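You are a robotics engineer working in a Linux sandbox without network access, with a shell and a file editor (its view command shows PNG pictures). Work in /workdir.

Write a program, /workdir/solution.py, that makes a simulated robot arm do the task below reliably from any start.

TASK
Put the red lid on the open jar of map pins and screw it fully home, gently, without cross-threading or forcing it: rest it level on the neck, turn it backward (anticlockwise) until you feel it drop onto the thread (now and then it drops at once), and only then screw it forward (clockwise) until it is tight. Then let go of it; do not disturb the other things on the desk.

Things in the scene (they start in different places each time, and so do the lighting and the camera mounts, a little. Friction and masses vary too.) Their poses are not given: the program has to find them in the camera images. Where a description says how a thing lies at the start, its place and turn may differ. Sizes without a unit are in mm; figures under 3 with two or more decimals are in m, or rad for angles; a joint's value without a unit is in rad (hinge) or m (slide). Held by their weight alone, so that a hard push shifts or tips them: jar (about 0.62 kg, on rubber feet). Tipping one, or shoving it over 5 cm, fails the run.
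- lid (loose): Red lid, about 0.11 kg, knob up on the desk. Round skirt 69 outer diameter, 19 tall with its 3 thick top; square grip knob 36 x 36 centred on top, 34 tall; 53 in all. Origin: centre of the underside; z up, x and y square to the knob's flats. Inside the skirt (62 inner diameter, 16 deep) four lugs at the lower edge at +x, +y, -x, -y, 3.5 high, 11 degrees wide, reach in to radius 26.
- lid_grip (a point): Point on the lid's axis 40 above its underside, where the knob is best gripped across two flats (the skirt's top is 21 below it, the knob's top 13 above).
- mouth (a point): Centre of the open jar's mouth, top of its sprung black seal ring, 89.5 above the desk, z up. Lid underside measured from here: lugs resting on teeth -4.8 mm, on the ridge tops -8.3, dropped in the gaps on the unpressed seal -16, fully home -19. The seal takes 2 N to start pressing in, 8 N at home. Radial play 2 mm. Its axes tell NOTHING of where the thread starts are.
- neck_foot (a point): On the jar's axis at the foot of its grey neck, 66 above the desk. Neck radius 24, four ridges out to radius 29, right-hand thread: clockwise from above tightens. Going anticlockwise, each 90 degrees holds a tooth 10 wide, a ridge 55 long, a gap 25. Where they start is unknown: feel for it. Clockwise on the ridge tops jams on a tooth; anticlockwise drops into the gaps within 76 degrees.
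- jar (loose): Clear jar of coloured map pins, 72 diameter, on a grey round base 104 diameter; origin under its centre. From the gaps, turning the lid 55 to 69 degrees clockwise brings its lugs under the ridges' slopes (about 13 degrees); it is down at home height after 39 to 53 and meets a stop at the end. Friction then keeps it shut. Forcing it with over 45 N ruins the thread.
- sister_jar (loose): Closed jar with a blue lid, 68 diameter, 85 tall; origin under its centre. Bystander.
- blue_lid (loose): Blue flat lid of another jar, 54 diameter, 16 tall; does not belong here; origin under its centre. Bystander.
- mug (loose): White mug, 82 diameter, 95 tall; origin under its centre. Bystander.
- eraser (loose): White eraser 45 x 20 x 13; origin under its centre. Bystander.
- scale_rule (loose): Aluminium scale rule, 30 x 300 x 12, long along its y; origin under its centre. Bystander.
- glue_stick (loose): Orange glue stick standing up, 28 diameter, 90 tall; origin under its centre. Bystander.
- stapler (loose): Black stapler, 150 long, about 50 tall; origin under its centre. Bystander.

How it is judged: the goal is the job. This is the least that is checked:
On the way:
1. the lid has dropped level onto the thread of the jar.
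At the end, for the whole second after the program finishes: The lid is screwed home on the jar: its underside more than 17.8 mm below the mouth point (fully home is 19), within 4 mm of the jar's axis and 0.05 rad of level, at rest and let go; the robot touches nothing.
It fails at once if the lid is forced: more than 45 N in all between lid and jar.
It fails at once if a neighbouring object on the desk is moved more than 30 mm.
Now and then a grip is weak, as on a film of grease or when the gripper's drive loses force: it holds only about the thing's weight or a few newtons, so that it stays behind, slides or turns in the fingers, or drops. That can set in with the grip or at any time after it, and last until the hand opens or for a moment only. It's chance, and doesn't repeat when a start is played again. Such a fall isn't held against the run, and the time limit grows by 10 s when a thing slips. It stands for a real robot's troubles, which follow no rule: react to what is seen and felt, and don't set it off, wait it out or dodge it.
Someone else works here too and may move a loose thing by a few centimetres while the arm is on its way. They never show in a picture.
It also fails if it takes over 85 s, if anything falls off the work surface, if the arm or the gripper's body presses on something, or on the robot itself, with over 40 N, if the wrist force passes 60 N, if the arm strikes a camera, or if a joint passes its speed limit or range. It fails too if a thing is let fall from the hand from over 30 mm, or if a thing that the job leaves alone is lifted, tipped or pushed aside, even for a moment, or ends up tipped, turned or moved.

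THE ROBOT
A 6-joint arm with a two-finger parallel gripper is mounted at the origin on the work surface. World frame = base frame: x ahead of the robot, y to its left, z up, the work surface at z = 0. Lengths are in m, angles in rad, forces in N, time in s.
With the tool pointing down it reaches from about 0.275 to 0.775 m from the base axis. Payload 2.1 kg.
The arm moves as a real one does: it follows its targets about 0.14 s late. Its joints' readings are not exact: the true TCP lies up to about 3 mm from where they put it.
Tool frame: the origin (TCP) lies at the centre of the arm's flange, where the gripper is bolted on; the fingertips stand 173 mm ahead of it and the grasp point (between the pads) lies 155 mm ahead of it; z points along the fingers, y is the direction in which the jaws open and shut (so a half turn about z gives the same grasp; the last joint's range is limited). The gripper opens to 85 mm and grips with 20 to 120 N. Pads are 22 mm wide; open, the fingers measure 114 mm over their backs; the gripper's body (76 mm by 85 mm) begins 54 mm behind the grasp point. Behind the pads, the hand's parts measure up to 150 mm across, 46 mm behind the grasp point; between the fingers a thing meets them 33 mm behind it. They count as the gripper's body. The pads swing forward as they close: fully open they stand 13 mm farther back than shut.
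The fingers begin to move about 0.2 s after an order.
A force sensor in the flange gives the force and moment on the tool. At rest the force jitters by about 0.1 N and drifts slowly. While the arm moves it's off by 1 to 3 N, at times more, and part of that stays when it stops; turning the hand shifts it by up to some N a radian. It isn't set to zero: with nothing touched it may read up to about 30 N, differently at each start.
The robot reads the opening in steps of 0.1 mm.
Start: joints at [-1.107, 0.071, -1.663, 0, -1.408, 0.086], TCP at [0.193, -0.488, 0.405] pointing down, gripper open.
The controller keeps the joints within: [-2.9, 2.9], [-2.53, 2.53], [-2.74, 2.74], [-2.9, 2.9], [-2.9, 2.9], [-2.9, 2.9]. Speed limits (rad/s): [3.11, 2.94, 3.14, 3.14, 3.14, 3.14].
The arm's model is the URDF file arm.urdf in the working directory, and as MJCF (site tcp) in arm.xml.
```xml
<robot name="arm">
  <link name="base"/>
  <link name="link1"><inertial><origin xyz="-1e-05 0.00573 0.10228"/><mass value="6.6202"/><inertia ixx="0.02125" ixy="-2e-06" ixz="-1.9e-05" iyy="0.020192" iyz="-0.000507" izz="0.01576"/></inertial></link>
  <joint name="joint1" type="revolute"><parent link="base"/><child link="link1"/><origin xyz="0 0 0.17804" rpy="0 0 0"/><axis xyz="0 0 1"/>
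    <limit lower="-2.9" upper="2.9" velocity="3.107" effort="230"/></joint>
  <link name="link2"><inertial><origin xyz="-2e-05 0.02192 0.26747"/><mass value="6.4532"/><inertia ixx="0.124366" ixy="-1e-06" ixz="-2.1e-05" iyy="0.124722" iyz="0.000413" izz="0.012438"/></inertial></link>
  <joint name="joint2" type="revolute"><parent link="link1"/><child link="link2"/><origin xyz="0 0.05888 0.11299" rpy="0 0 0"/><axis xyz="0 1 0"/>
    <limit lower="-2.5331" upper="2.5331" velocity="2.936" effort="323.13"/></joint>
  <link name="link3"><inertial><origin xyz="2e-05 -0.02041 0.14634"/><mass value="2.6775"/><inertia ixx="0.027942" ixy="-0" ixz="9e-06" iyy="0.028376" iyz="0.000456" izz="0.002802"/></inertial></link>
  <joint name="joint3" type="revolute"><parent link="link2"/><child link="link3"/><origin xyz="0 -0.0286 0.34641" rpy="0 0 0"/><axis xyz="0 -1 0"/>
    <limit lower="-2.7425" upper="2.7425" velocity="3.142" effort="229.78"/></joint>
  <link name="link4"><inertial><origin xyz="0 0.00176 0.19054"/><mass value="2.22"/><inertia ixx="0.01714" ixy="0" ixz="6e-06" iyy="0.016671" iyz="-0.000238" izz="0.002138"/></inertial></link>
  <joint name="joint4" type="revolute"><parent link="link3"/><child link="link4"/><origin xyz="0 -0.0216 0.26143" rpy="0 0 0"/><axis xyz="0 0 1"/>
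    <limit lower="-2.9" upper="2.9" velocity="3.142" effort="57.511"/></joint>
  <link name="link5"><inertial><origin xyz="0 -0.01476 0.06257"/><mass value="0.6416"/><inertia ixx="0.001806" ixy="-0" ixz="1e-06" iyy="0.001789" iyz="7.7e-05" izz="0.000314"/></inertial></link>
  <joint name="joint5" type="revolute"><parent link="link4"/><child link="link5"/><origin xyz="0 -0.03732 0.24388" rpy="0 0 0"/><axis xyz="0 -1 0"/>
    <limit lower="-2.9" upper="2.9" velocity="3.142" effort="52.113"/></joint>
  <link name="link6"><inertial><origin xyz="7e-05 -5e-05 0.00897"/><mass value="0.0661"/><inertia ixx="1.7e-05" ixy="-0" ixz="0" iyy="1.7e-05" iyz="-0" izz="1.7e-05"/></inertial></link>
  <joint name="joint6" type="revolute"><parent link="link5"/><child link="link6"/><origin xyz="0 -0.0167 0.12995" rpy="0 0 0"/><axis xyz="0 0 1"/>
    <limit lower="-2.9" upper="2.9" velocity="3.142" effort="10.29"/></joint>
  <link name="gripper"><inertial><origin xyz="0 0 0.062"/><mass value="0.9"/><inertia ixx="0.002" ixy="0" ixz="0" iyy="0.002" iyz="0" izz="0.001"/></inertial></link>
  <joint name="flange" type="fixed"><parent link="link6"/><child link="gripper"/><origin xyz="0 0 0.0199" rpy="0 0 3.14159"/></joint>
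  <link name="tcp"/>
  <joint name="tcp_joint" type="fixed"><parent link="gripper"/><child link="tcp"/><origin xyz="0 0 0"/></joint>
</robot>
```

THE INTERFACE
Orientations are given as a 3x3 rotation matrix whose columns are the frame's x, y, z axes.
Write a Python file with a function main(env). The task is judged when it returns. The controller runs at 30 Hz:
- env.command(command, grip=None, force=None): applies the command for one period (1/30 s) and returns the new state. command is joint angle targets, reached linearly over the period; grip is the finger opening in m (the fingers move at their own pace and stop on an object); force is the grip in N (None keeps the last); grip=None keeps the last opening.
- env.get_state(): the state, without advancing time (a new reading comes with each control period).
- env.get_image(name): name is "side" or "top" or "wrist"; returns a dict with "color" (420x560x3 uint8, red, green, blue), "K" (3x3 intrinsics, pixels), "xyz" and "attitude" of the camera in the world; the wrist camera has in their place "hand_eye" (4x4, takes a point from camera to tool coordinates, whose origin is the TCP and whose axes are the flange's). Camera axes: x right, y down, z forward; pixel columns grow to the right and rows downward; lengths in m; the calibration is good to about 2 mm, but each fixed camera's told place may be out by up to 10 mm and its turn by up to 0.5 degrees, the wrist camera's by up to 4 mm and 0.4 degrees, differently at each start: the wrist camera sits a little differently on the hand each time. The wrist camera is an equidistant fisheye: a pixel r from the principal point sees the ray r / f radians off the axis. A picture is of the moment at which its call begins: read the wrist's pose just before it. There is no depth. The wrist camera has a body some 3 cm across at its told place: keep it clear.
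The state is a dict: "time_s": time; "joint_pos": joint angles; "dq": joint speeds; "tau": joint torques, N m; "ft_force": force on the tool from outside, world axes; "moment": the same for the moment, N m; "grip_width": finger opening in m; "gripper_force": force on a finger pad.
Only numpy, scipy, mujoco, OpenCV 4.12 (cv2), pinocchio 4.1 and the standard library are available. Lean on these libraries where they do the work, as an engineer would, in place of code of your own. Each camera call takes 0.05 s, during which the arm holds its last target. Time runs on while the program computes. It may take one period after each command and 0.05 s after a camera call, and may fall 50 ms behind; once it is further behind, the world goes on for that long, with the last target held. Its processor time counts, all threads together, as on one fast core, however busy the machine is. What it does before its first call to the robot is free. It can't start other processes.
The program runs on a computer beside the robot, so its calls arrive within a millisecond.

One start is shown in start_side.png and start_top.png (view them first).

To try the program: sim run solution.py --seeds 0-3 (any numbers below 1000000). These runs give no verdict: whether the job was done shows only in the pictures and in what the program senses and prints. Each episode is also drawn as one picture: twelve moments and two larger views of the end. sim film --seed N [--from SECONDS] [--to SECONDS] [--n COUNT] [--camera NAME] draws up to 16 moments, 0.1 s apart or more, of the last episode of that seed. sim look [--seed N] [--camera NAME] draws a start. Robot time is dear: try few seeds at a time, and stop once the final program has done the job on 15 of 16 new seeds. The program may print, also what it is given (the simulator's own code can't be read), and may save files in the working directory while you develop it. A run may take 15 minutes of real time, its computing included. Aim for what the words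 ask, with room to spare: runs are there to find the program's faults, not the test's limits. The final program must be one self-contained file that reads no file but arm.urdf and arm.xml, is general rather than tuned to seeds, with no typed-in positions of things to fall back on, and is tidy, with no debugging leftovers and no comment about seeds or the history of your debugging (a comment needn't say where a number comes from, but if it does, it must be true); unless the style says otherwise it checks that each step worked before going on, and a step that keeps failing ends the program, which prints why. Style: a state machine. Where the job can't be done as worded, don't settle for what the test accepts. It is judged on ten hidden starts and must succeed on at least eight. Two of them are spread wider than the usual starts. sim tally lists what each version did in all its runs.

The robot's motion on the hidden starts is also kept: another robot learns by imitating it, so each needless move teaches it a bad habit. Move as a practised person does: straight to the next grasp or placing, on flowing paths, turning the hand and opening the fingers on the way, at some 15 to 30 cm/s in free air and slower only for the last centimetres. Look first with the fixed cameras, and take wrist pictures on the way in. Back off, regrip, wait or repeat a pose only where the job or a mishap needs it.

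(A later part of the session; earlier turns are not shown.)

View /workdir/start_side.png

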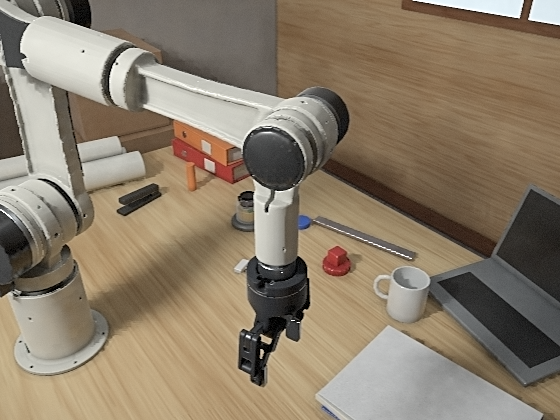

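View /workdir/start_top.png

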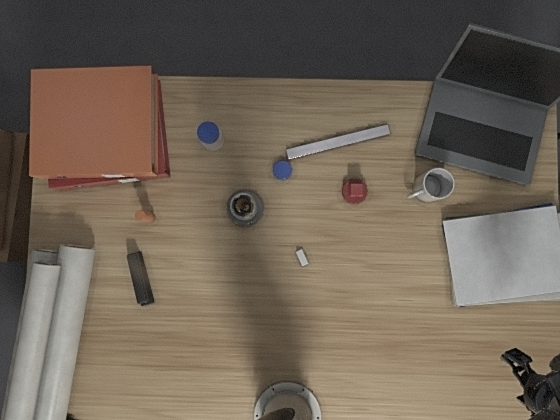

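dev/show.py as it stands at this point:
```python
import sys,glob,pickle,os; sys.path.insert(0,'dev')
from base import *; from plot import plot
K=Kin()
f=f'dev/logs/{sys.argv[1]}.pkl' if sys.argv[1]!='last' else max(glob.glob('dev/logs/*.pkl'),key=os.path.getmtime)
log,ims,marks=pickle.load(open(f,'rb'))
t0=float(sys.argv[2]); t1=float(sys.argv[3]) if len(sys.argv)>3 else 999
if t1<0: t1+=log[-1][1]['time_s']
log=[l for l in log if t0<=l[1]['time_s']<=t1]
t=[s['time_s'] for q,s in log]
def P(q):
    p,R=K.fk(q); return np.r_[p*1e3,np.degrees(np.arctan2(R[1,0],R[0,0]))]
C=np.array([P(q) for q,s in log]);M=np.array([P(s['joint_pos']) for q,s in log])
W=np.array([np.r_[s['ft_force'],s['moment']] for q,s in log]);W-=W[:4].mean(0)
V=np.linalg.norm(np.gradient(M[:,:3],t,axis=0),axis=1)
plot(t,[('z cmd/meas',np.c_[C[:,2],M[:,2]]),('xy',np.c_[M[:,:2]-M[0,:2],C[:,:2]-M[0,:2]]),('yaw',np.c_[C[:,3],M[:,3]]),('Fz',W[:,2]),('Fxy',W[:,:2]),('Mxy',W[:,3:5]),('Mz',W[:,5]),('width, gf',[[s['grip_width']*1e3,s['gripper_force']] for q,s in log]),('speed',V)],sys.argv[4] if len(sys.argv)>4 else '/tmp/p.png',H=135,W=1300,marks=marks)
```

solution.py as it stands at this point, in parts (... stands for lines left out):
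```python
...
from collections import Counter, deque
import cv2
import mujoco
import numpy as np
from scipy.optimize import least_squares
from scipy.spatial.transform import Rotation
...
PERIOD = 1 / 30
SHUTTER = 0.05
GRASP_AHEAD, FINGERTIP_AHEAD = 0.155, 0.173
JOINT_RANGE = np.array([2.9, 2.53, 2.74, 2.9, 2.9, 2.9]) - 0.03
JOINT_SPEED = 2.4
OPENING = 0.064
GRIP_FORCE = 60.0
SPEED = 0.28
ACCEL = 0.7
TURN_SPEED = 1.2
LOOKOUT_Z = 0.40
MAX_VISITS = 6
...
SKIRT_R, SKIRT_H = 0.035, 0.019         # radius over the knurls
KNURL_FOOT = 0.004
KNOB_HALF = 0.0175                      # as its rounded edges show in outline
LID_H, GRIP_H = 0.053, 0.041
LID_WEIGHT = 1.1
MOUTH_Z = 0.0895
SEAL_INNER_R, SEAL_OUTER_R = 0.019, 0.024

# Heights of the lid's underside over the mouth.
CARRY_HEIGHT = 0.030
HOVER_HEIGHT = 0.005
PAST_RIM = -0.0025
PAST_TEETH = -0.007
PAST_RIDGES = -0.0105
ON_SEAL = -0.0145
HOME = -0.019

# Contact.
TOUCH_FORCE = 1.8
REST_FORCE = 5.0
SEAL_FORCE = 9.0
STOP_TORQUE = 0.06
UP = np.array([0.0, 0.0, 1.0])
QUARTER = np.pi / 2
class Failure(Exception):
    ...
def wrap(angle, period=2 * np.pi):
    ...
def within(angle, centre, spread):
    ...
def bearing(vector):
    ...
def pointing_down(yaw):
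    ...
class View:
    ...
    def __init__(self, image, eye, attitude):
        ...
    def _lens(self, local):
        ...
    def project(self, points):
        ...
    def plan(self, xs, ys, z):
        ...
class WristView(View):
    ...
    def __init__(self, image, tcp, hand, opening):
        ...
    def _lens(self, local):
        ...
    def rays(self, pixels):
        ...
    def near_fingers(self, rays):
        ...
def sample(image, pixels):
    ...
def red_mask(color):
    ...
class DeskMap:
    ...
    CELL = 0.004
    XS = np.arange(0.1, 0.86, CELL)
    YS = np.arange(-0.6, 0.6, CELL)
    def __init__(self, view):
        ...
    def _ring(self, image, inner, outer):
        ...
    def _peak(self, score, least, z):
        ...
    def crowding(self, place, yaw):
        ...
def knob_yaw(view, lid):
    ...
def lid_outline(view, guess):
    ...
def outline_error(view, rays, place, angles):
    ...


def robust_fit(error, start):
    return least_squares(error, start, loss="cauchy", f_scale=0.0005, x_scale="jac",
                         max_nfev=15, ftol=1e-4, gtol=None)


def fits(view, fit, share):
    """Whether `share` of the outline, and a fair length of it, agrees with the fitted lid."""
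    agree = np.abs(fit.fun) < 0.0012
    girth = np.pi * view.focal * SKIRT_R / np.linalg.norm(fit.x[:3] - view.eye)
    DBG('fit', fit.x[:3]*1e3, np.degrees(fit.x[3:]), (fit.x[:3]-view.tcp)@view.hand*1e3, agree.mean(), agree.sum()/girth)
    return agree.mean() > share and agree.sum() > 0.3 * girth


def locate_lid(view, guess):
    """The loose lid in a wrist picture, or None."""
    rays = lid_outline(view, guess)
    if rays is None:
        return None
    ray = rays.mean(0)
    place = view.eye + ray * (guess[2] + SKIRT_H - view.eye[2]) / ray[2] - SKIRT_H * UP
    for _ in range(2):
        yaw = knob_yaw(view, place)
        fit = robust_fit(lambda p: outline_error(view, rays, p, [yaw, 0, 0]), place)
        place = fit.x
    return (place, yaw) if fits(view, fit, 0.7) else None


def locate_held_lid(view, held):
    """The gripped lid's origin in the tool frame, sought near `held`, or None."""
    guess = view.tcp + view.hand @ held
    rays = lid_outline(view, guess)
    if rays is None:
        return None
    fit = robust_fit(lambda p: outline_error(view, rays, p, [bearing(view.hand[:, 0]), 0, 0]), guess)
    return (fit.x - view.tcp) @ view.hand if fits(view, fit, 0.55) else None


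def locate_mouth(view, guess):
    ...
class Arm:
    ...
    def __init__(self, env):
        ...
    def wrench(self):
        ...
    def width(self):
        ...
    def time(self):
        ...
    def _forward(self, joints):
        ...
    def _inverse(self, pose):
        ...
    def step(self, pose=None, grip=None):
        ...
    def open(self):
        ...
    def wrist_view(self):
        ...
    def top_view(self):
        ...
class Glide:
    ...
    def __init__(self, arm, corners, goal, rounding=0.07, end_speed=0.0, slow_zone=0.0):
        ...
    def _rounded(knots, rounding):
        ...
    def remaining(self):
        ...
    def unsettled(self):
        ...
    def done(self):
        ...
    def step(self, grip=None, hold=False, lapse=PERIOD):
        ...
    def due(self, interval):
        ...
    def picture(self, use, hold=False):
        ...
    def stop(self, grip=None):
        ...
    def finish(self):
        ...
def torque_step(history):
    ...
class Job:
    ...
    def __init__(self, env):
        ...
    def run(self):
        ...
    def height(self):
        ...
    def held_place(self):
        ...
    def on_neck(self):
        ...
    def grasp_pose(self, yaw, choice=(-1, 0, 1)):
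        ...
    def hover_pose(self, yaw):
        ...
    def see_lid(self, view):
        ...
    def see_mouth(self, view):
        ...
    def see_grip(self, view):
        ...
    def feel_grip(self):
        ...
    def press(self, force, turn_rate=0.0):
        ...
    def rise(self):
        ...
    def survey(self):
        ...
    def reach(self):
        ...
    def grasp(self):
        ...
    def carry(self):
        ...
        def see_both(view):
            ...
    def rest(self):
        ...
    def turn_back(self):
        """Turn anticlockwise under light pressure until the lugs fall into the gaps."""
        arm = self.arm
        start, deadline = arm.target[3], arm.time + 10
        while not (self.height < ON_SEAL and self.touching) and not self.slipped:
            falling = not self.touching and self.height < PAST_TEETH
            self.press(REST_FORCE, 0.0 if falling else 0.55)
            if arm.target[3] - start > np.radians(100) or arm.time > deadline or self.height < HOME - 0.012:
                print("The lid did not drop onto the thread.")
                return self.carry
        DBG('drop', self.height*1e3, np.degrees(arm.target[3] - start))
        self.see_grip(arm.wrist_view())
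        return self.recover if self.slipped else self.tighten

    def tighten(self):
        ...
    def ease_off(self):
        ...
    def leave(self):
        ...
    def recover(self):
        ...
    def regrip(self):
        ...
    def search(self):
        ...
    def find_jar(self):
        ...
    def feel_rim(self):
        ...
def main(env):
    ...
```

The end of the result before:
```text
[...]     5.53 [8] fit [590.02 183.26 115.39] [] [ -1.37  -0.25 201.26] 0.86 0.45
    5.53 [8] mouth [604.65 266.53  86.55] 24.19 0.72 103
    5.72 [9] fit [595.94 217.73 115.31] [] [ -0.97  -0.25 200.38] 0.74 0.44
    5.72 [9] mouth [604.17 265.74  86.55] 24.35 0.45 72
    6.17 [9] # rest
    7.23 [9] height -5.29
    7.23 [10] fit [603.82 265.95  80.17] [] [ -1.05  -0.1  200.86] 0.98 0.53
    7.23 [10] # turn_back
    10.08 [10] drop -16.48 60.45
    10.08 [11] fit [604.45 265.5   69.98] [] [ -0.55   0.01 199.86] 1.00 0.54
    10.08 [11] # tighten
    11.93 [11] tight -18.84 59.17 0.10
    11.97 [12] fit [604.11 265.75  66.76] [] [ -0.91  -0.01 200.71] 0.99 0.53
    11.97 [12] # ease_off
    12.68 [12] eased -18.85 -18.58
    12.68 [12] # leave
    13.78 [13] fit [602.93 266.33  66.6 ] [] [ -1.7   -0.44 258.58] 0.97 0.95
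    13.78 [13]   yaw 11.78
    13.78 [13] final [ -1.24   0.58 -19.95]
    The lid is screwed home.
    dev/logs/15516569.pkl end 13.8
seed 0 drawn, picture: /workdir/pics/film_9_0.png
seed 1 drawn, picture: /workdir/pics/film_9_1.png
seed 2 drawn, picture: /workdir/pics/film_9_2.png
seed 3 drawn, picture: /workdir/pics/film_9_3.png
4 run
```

```bash
cd /workdir; python3 dev/show.py 15518869 7 -0.7; python3 dev/show.py 15518869 0 7.5 /tmp/q.png
```

View /tmp/p.png

View /tmp/q.png

View /workdir/pics/film_9_1.png

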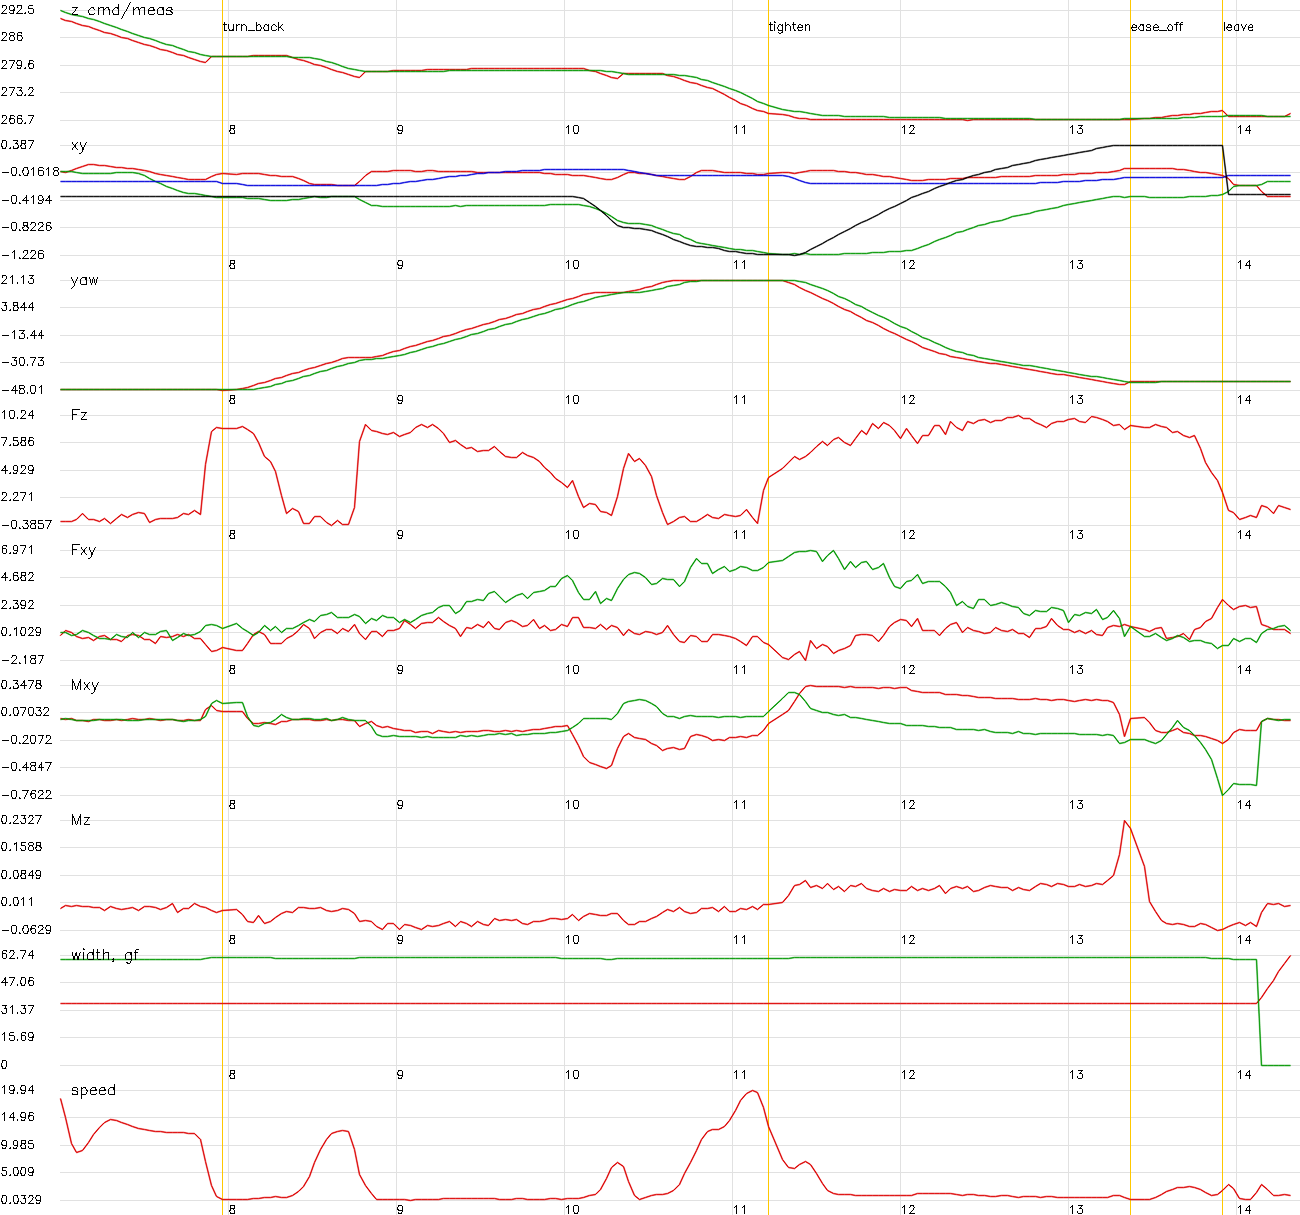

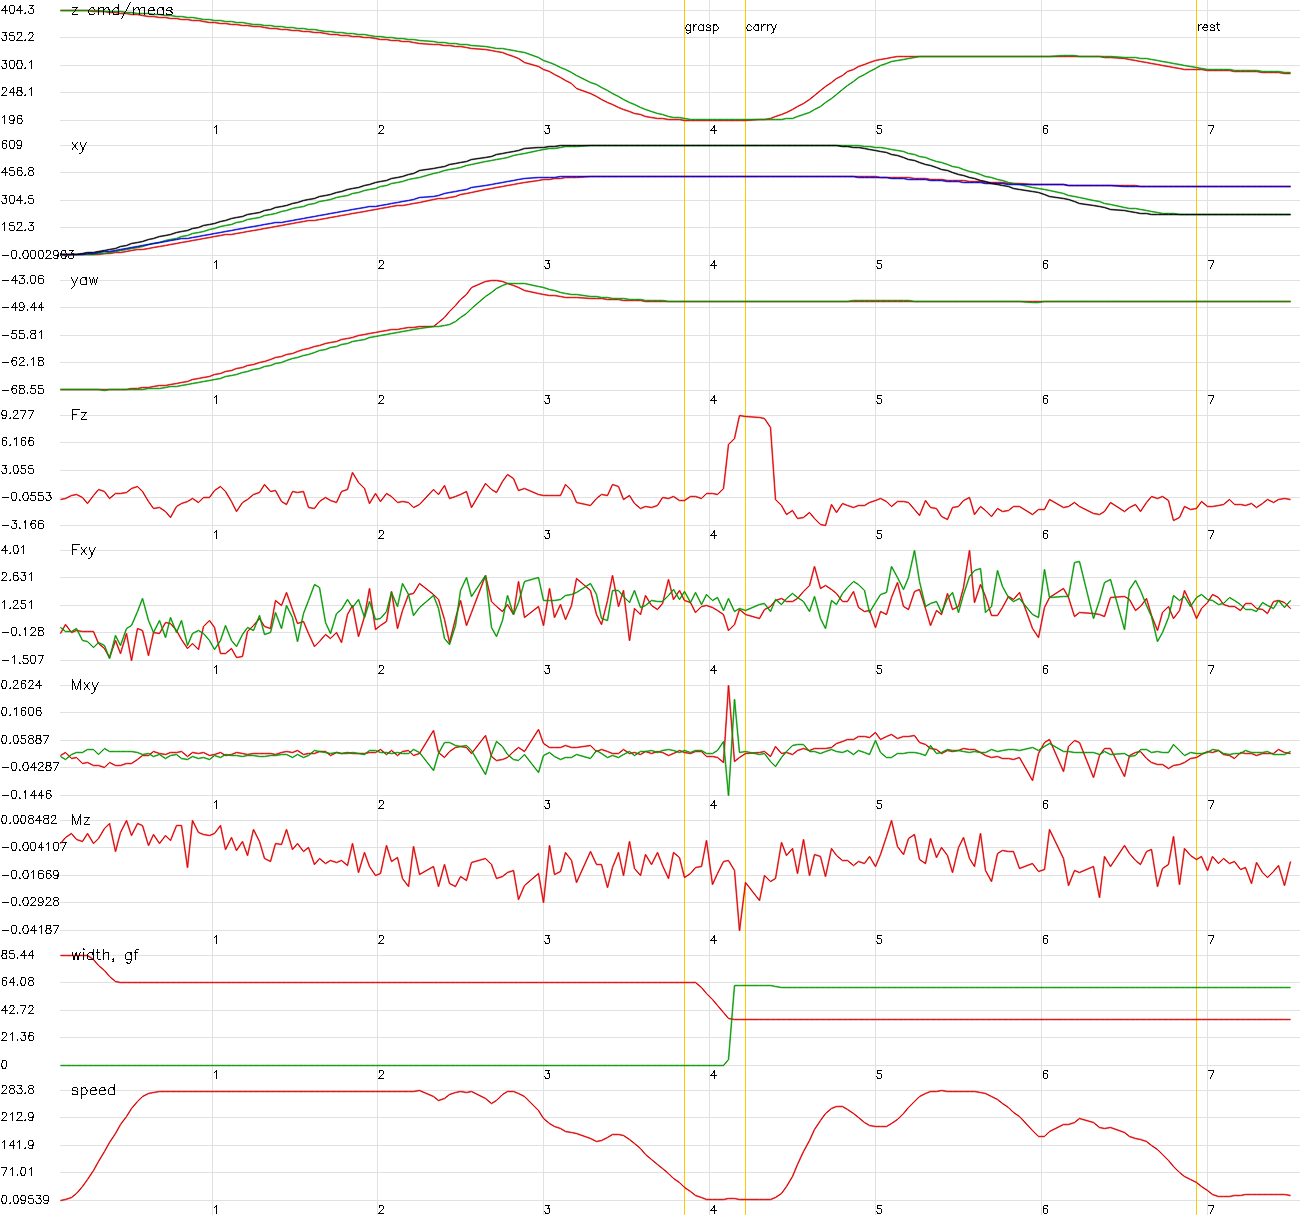

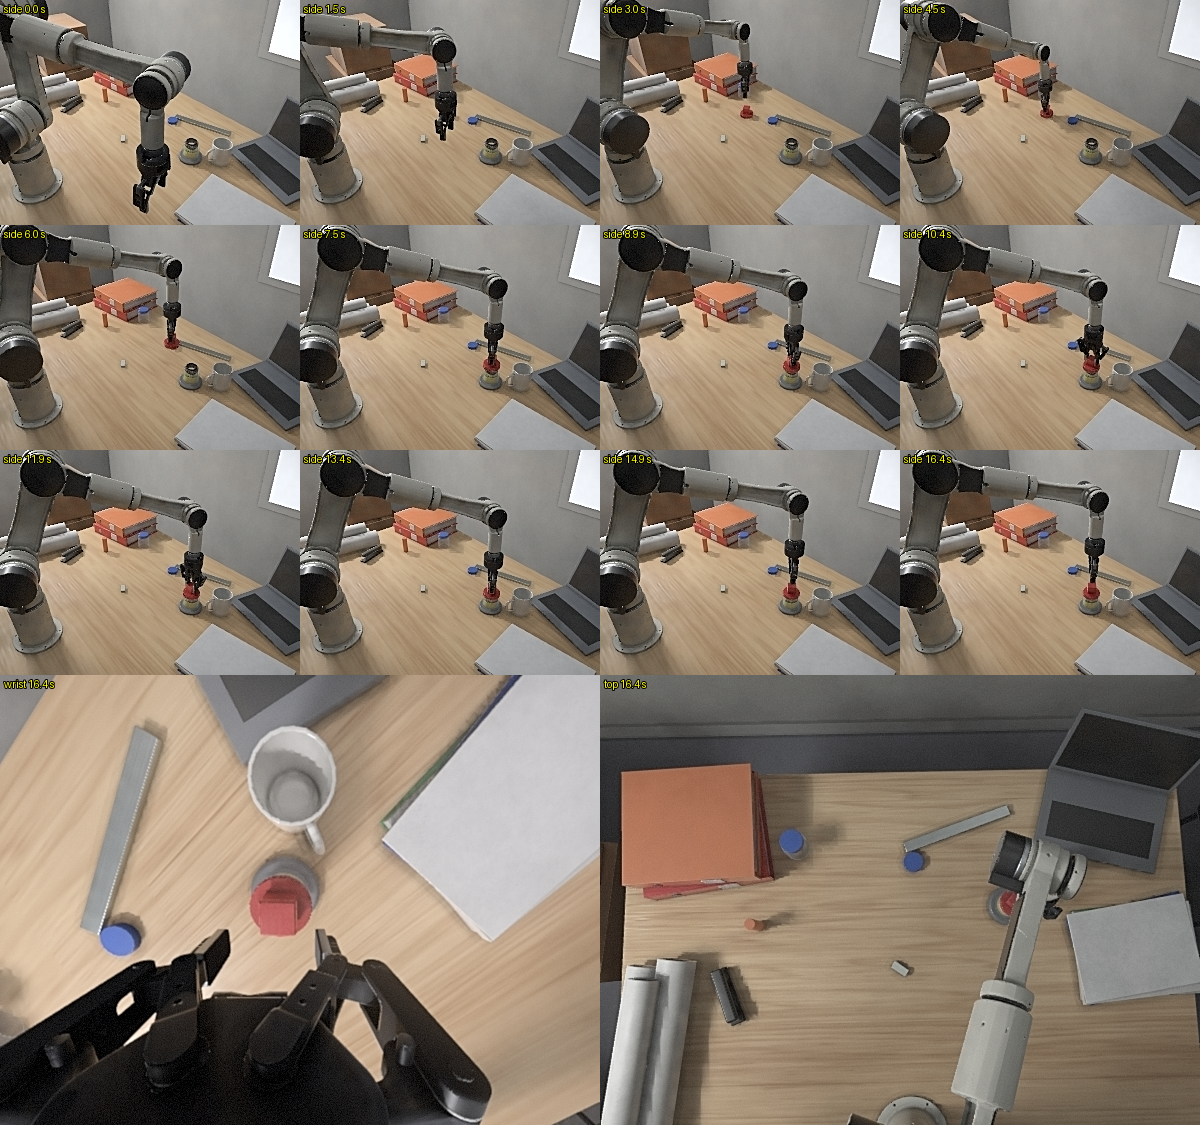

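```bash
cd /workdir; python3 - <<'E'
s=open('solution.py').read()
s=s.replace('''def fits(view, fit, share):
    """Whether `share` of the outline, and a fair length of it, agrees with the fitted lid."""''','''def fits(view, fit, share, length):
    """Whether the fitted lid explains `share` of the outline, over `length` of its own girth."""''').replace('agree.sum() > 0.3 * girth','agree.sum() > length * girth').replace('fits(view, fit, 0.7)','fits(view, fit, 0.7, 0.55)').replace('fits(view, fit, 0.55)','fits(view, fit, 0.55, 0.3)')
s=s.replace('''        start, deadline = arm.target[3], arm.time + 10
''','''        start, deadline, borne_at = arm.target[3], arm.time + 10, self.height
''').replace('''            falling = not self.touching and self.height < PAST_TEETH
''','''            if self.touching:
                borne_at = self.height
            # The turn goes on over the step from tooth to ridge, but waits for the fall into a gap.
            falling = not self.touching and (borne_at < PAST_TEETH or self.height < PAST_RIDGES)
''').replace('PAST_TEETH = -0.007','PAST_TEETH = -0.0062')
open('solution.py','w').write(s)
r=open('dev/run.py').read()
r+='''
def probe(self):
    arm=self.arm; p0=arm.pose.copy(); R=G['pointing_down'](p0[3]); base=p0+[0,0,.0012,0]
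    for _ in range(15): arm.step(base)
    z=np.mean(arm.wrenches,0); out=[]
    for ax in (0,1):
        for sg in (1,-1):
            d=R[:,ax]*sg
            for k in range(70):
                arm.step(base+np.r_[d,0]*k*.0001); w=arm.wrench-z
                if np.array([-w[4],w[3],0])@d/.2<-.6: break
            out.append((arm.pose-p0)[:3]@R[:,ax]*1e3)
            for _ in range(10): arm.step(base)
    print('PROBE',np.array(out),'centre',(out[0]+out[1])/2,(out[2]+out[3])/2)
    return tb(self)
tb=G['Job'].turn_back
G['Job'].turn_back=probe
'''
open('dev/probe.py','w').write(r)
E
sim run dev/probe.py --seeds 4-8 | grep -v "  yaw"
```

```text
seed 4: ran (13.18 s)
  peaks (forces smoothed over 0.04 s; joint_speed as a share of its limit): {'wrist_N': 11.22, 'joint_speed': 0.3}
  printed:
    0.00 [-1] # survey
    0.00 [0] top [584. 100.   0.] -1.45 [484.  -76.   89.5]
    0.00 [0] # reach
    2.43 [2] fit [595.28 105.74  -4.38] [] [-119.04  -83.61  342.22] 0.87 0.55
    2.75 [3] fit [595.49 106.78  -7.53] [] [-48.21 -38.22 330.91] 0.95 0.96
    3.07 [4] fit [595.14 106.08  -7.25] [] [ -8.88 -11.81 288.4 ] 0.97 0.96
    3.72 [4] # grasp
    4.08 [4] grip 35.09 61.14
    4.08 [5] fit [595.48 105.22  -8.14] [] [  1.07   0.21 205.06] 1.00 0.56
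    4.08 [5] # carry
    5.13 [6] fit [564.72  54.11 111.71] [] [  0.83   0.29 205.36] 0.99 0.55
    5.13 [6] mouth [489.85 -78.28  81.36] 24.01 0.46 94
    5.35 [7] fit [544.05  20.17 112.98] [] [  0.86   0.3  205.42] 0.99 0.55
    5.35 [7] mouth [490.08 -78.24  81.36] 24.06 0.62 107
    5.53 [8] fit [530.94  -7.31 112.54] [] [  0.92   0.27 205.37] 1.00 0.56
    5.53 [8] mouth [490.24 -78.29  81.36] 23.92 0.63 104
    5.72 [9] fit [516.51 -34.91 111.47] [] [  1.23   0.47 204.92] 0.98 0.55
    5.72 [9] mouth [490.37 -78.19  81.36] 23.90 0.61 95
    6.20 [9] # rest
    8.07 [9] height -17.33
    8.07 [10] fit [490.43 -78.12  63.78] [] [  1.     0.18 205.31] 0.95 0.53
    8.07 [10] # tighten
    10.05 [10] tight -19.23 61.46 0.10
    10.08 [11] fit [489.34 -78.18  62.71] [] [  1.33   0.22 204.44] 0.98 0.56
    10.08 [11] # ease_off
    10.73 [11] eased -19.26 -18.62
    10.73 [11] # leave
    11.83 [12] fit [488.98 -77.28  63.49] [] [  1.19   0.98 261.72] 0.98 0.97
    11.83 [12] final [ -1.39   0.91 -17.87]
    The lid is screwed home.
    dev/logs/15888983.pkl end 11.8
seed 5: ran (14.18 s)
  peaks (forces smoothed over 0.04 s; joint_speed as a share of its limit): {'wrist_N': 9.13, 'joint_speed': 0.34}
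  printed:
    0.00 [-1] # survey
    0.00 [0] top [ 656. -252.    0.] -13.03 [540.  308.   89.5]
    0.00 [0] # reach
    2.57 [2] fit [ 670.77 -245.78   -4.98] [] [124.61 106.9  350.75] 0.94 0.96
    2.88 [3] fit [ 669.98 -245.05   -5.49] [] [ 49.51  54.61 336.55] 0.90 0.89
    3.20 [4] fit [ 669.44 -244.81   -6.45] [] [  6.84   8.02 295.73] 0.96 0.93
    3.92 [4] # grasp
    4.28 [4] grip 35.09 61.77
    4.28 [5] fit [ 670.79 -246.31   -5.58] [] [ -1.1    1.23 202.4 ] 0.97 0.52
    4.28 [5] # carry
    6.63 [6] fit [573.77 161.42 114.84] [] [ -1.52   0.91 202.91] 0.97 0.52
    6.63 [6] mouth [540.36 314.49  83.92] 22.51 0.42 76
    6.85 [7] fit [565.32 199.73 114.69] [] [ -1.47   0.98 202.82] 0.96 0.51
    6.85 [7] mouth [539.26 316.23  83.92] 24.26 0.59 101
    7.03 [8] fit [558.46 232.92 114.11] [] [ -1.42   0.99 202.78] 1.00 0.53
    7.03 [8] mouth [542.8  312.85  83.92] 24.54 0.56 63
    7.22 [9] fit [551.21 266.59 113.75] [] [ -0.94   1.02 202.18] 0.97 0.53
    7.22 [9] mouth [541.6  316.67  83.92] 22.87 0.49 49
    7.67 [9] # rest
    9.53 [9] height -17.19
    9.53 [10] fit [539.1  316.02  66.24] [] [ -1.5    1.11 202.88] 0.99 0.53
    9.53 [10] # tighten
    11.22 [10] tight -19.18 56.28 0.10
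    11.25 [11] fit [538.13 313.2   64.5 ] [] [ -1.24   1.28 202.64] 0.97 0.53
    11.25 [11] # ease_off
    11.73 [11] eased -19.17 -18.65
    11.73 [11] # leave
    12.83 [12] fit [537.11 313.81  63.76] [] [ -1.91   0.95 261.32] 0.99 0.95
    12.83 [12] final [ -2.15  -2.42 -20.16]
    The lid is screwed home.
    dev/logs/15891740.pkl end 12.8
seed 6: ran (21.7 s)
  peaks (forces smoothed over 0.04 s; joint_speed as a share of its limit): {'wrist_N': 10.05, 'joint_speed': 0.31}
  printed:
    0.00 [-1] # survey
    0.00 [0] top [ 576. -144.    0.] -33.01 [520.  240.   89.5]
    0.00 [0] # reach
    2.30 [2] fit [ 585.13 -134.88    0.88] [] [160.01  16.94 344.93] 0.88 0.57
    2.62 [3] fit [ 585.25 -133.62   -1.52] [] [ 70.06  16.5  331.96] 0.93 0.92
    2.93 [4] fit [ 584.44 -133.86   -1.65] [] [ 10.01   2.86 291.12] 0.97 0.95
    3.62 [4] # grasp
    3.98 [4] grip 35.09 60.78
    3.98 [5] fit [ 585.24 -135.3    -1.19] [] [ -1.04   1.03 198.01] 1.00 0.53
    3.98 [5] # carry
    5.63 [6] fit [546.02  86.18 117.72] [] [ -1.71   1.04 199.31] 0.96 0.51
    5.63 [6] mouth [525.46 249.51  88.31] 24.45 0.73 99
    5.85 [7] fit [539.02 126.24 117.79] [] [ -1.71   1.01 199.31] 0.94 0.50
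    5.85 [7] mouth [525.14 249.28  88.31] 24.31 0.70 101
    6.03 [8] fit [537.19 161.53 119.42] [] [ -1.39   1.17 197.68] 0.96 0.51
    6.03 [8] mouth [524.72 248.67  88.31] 24.04 0.68 104
    6.22 [9] fit [533.4  195.19 116.95] [] [ -1.56   0.85 199.3 ] 0.94 0.52
    6.22 [9] mouth [524.46 248.42  88.31] 23.90 0.68 98
    6.70 [9] # rest
    7.73 [9] height -4.77
    7.73 [10] fit [524.17 247.97  81.88] [] [ -1.74   1.   199.66] 1.00 0.54
    7.73 [10] # probe
    PROBE [ 1.78 -3.09  2.7  -2.1 ] centre -0.6549259336391593 0.29923189656986615
    16.52 [10] drop -16.38 67.80
    16.52 [11] fit [525.81 249.54  71.83] [] [ -1.24   1.17 198.12] 1.00 0.53
    16.52 [11] # tighten
    18.47 [11] tight -19.10 60.91 0.07
    18.50 [12] fit [524.71 247.55  67.92] [] [ -1.7    0.97 199.22] 0.99 0.53
    18.50 [12] # ease_off
    19.25 [12] eased -19.18 -18.60
    19.25 [12] # leave
    20.35 [13] fit [524.07 247.82  67.69] [] [ -1.63   0.35 257.47] 0.99 0.97
    20.35 [13] final [ -0.39  -0.61 -20.61]
    The lid is screwed home.
    dev/logs/15897946.pkl end 20.4
seed 7: ran (21.5 s)
  peaks (forces smoothed over 0.04 s; joint_speed as a share of its limit): {'wrist_N': 10.07, 'joint_speed': 0.28}
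  printed:
    0.00 [-1] # survey
    0.00 [0] top [576. 208.   0.] 29.61 [ 456.  -252.    89.5]
    0.00 [0] # reach
    3.05 [3] fit [584.82 214.96  -2.05] [] [-28.61 -56.52 326.01] 0.83 0.69
    3.37 [4] fit [585.   214.67  -2.64] [] [ -4.07 -14.51 285.47] 0.95 0.94
    4.02 [4] # grasp
    4.38 [4] grip 35.09 61.34
    4.38 [5] fit [587.11 214.44  -3.9 ] [] [  1.12  -1.16 200.83] 0.92 0.52
    4.38 [5] # carry
    6.40 [6] fit [ 498.67 -101.01  116.68] [] [  0.6   -0.9  201.62] 0.97 0.54
    6.40 [6] mouth [ 455.21 -246.69   85.6 ] 23.89 0.66 106
    6.62 [7] fit [ 487.56 -139.57  116.6 ] [] [  0.64  -0.87 201.49] 0.97 0.55
    6.62 [7] mouth [ 455.41 -246.95   85.6 ] 23.84 0.65 110
    6.80 [8] fit [ 478.78 -166.4   116.32] [] [  0.64  -0.91 201.57] 0.98 0.55
    6.80 [8] mouth [ 455.52 -247.07   85.6 ] 23.71 0.67 103
    6.98 [9] fit [ 469.83 -194.15  115.83] [] [  0.75  -0.84 201.41] 0.95 0.54
    6.98 [9] mouth [ 455.71 -247.     85.6 ] 23.77 0.69 107
    7.47 [9] # rest
    8.50 [9] height -4.81
    8.50 [10] fit [ 455.61 -246.74   80.15] [] [  0.72  -1.07 201.48] 0.97 0.55
    8.50 [10] # probe
    PROBE [ 3.1  -1.27  2.08 -2.21] centre 0.9138422351387261 -0.0651197887692434
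    16.95 [10] drop -16.60 71.72
    16.95 [11] fit [ 455.   -245.66   68.17] [] [  0.87  -0.92 201.67] 0.96 0.55
    16.95 [11] # tighten
    18.57 [11] tight -19.36 55.19 0.09
    18.60 [12] fit [ 455.86 -246.23   65.95] [] [  1.07  -0.95 201.14] 0.94 0.53
    18.60 [12] # ease_off
    19.05 [12] eased -19.35 -18.80
    19.05 [12] # leave
    20.15 [13] fit [ 455.56 -244.95   66.01] [] [ -0.13  -1.46 259.05] 0.95 0.96
    20.15 [13] final [ -0.14   2.06 -19.6 ]
    The lid is screwed home.
    dev/logs/15895271.pkl end 20.1
seed 8: ran (14.4 s)
  peaks (forces smoothed over 0.04 s; joint_speed as a share of its limit): {'wrist_N': 10.23, 'joint_speed': 0.28}; upsets: ['lid was moved 16 mm at 2.1 s']
  printed:
    0.00 [-1] # survey
    0.00 [0] top [ 552. -160.    0.] 26.45 [544.  148.   89.5]
    0.00 [0] # reach
    1.58 [1] fit [ 559.59 -151.24   -0.36] [] [ 160.56 -158.29  358.38] 0.90 0.92
    1.90 [2] fit [ 559.75 -150.1    -1.69] [] [136.08 -59.3  347.49] 0.86 0.86
    2.22 [3] fit [ 568.77 -136.77   -2.02] [] [ 67.28 -21.86 329.93] 0.83 0.81
    2.53 [4] fit [ 567.1  -136.69   -4.23] [] [ 16.08  -7.01 289.35] 0.87 0.86
    3.18 [4] # grasp
    3.58 [4] grip 35.09 60.73
    3.58 [5] fit [ 565.36 -136.36   -3.38] [] [ -2.05  -1.38 200.26] 0.94 0.52
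    3.58 [5] # carry
    4.90 [6] fit [554.71  -6.09 115.36] [] [ -2.89  -1.4  201.91] 0.90 0.51
    4.90 [6] mouth [544.76 156.43  86.12] 24.30 0.75 94
    5.12 [7] fit [551.79  34.3  115.47] [] [ -2.71  -1.52 201.65] 0.77 0.43
    5.12 [7] mouth [544.27 156.    86.12] 24.20 0.72 85
    5.30 [8] fit [549.55  69.13 115.71] [] [ -2.7   -1.52 201.5 ] 0.88 0.50
    5.30 [8] mouth [543.81 155.7   86.12] 24.02 0.71 93
    5.48 [9] fit [547.86 102.86 115.86] [] [ -2.33  -1.43 200.8 ] 0.77 0.50
    5.48 [9] mouth [542.99 154.93  86.12] 24.26 0.49 89
    5.97 [9] # rest
    7.83 [9] height -17.24
    7.83 [10] fit [542.67 154.74  67.68] [] [ -2.69  -1.37 201.46] 0.95 0.53
    7.83 [10] # tighten
    10.55 [10] tight -22.86 74.12 -0.00
    10.58 [11] fit [544.24 157.95  66.22] [] [ -3.18  -1.41 197.26] 0.92 0.50
    10.58 [11] # recover
    The lid has slipped in the fingers.
    10.67 [11] # regrip
    11.00 [12] fit [544.08 157.72  66.61] [] [ -2.81  -1.26 196.42] 0.99 0.73
    11.00 [12] # reach
    11.08 [13] fit [544.05 157.71  66.57] [] [ -2.82  -1.23 196.46] 1.00 0.76
    11.30 [13] # grasp
    11.67 [13] grip 35.22 61.25
    11.67 [14] fit [544.62 158.3   66.55] [] [  0.17  -1.22 199.37] 0.98 0.53
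    11.67 [14] # rest
    11.82 [14] height -19.57
    11.82 [15] fit [544.7  158.41  66.56] [] [  0.13  -1.27 199.36] 0.96 0.52
    11.82 [15] # tighten
    11.82 [15] tight -19.57 75.85 0.00
    11.90 [16] fit [544.76 158.45  66.6 ] [] [  0.1   -1.26 199.29] 0.95 0.53
    11.90 [16] # ease_off
    11.90 [16] eased -19.60 -19.60
    11.90 [16] # leave
    13.05 [17] fit [544.1  159.34  65.7 ] [] [ -1.24  -0.84 257.67] 0.97 0.96
    13.05 [17] final [  1.1    4.41 -20.43]
    The lid is screwed home.
    dev/logs/15924551.pkl end 13.1
seed 4 drawn, picture: /workdir/pics/film_14_4.png
seed 5 drawn, picture: /workdir/pics/film_14_5.png
seed 6 drawn, picture: /workdir/pics/film_14_6.png
seed 7 drawn, picture: /workdir/pics/film_14_7.png
seed 8 drawn, picture: /workdir/pics/film_14_8.png
5 run
```

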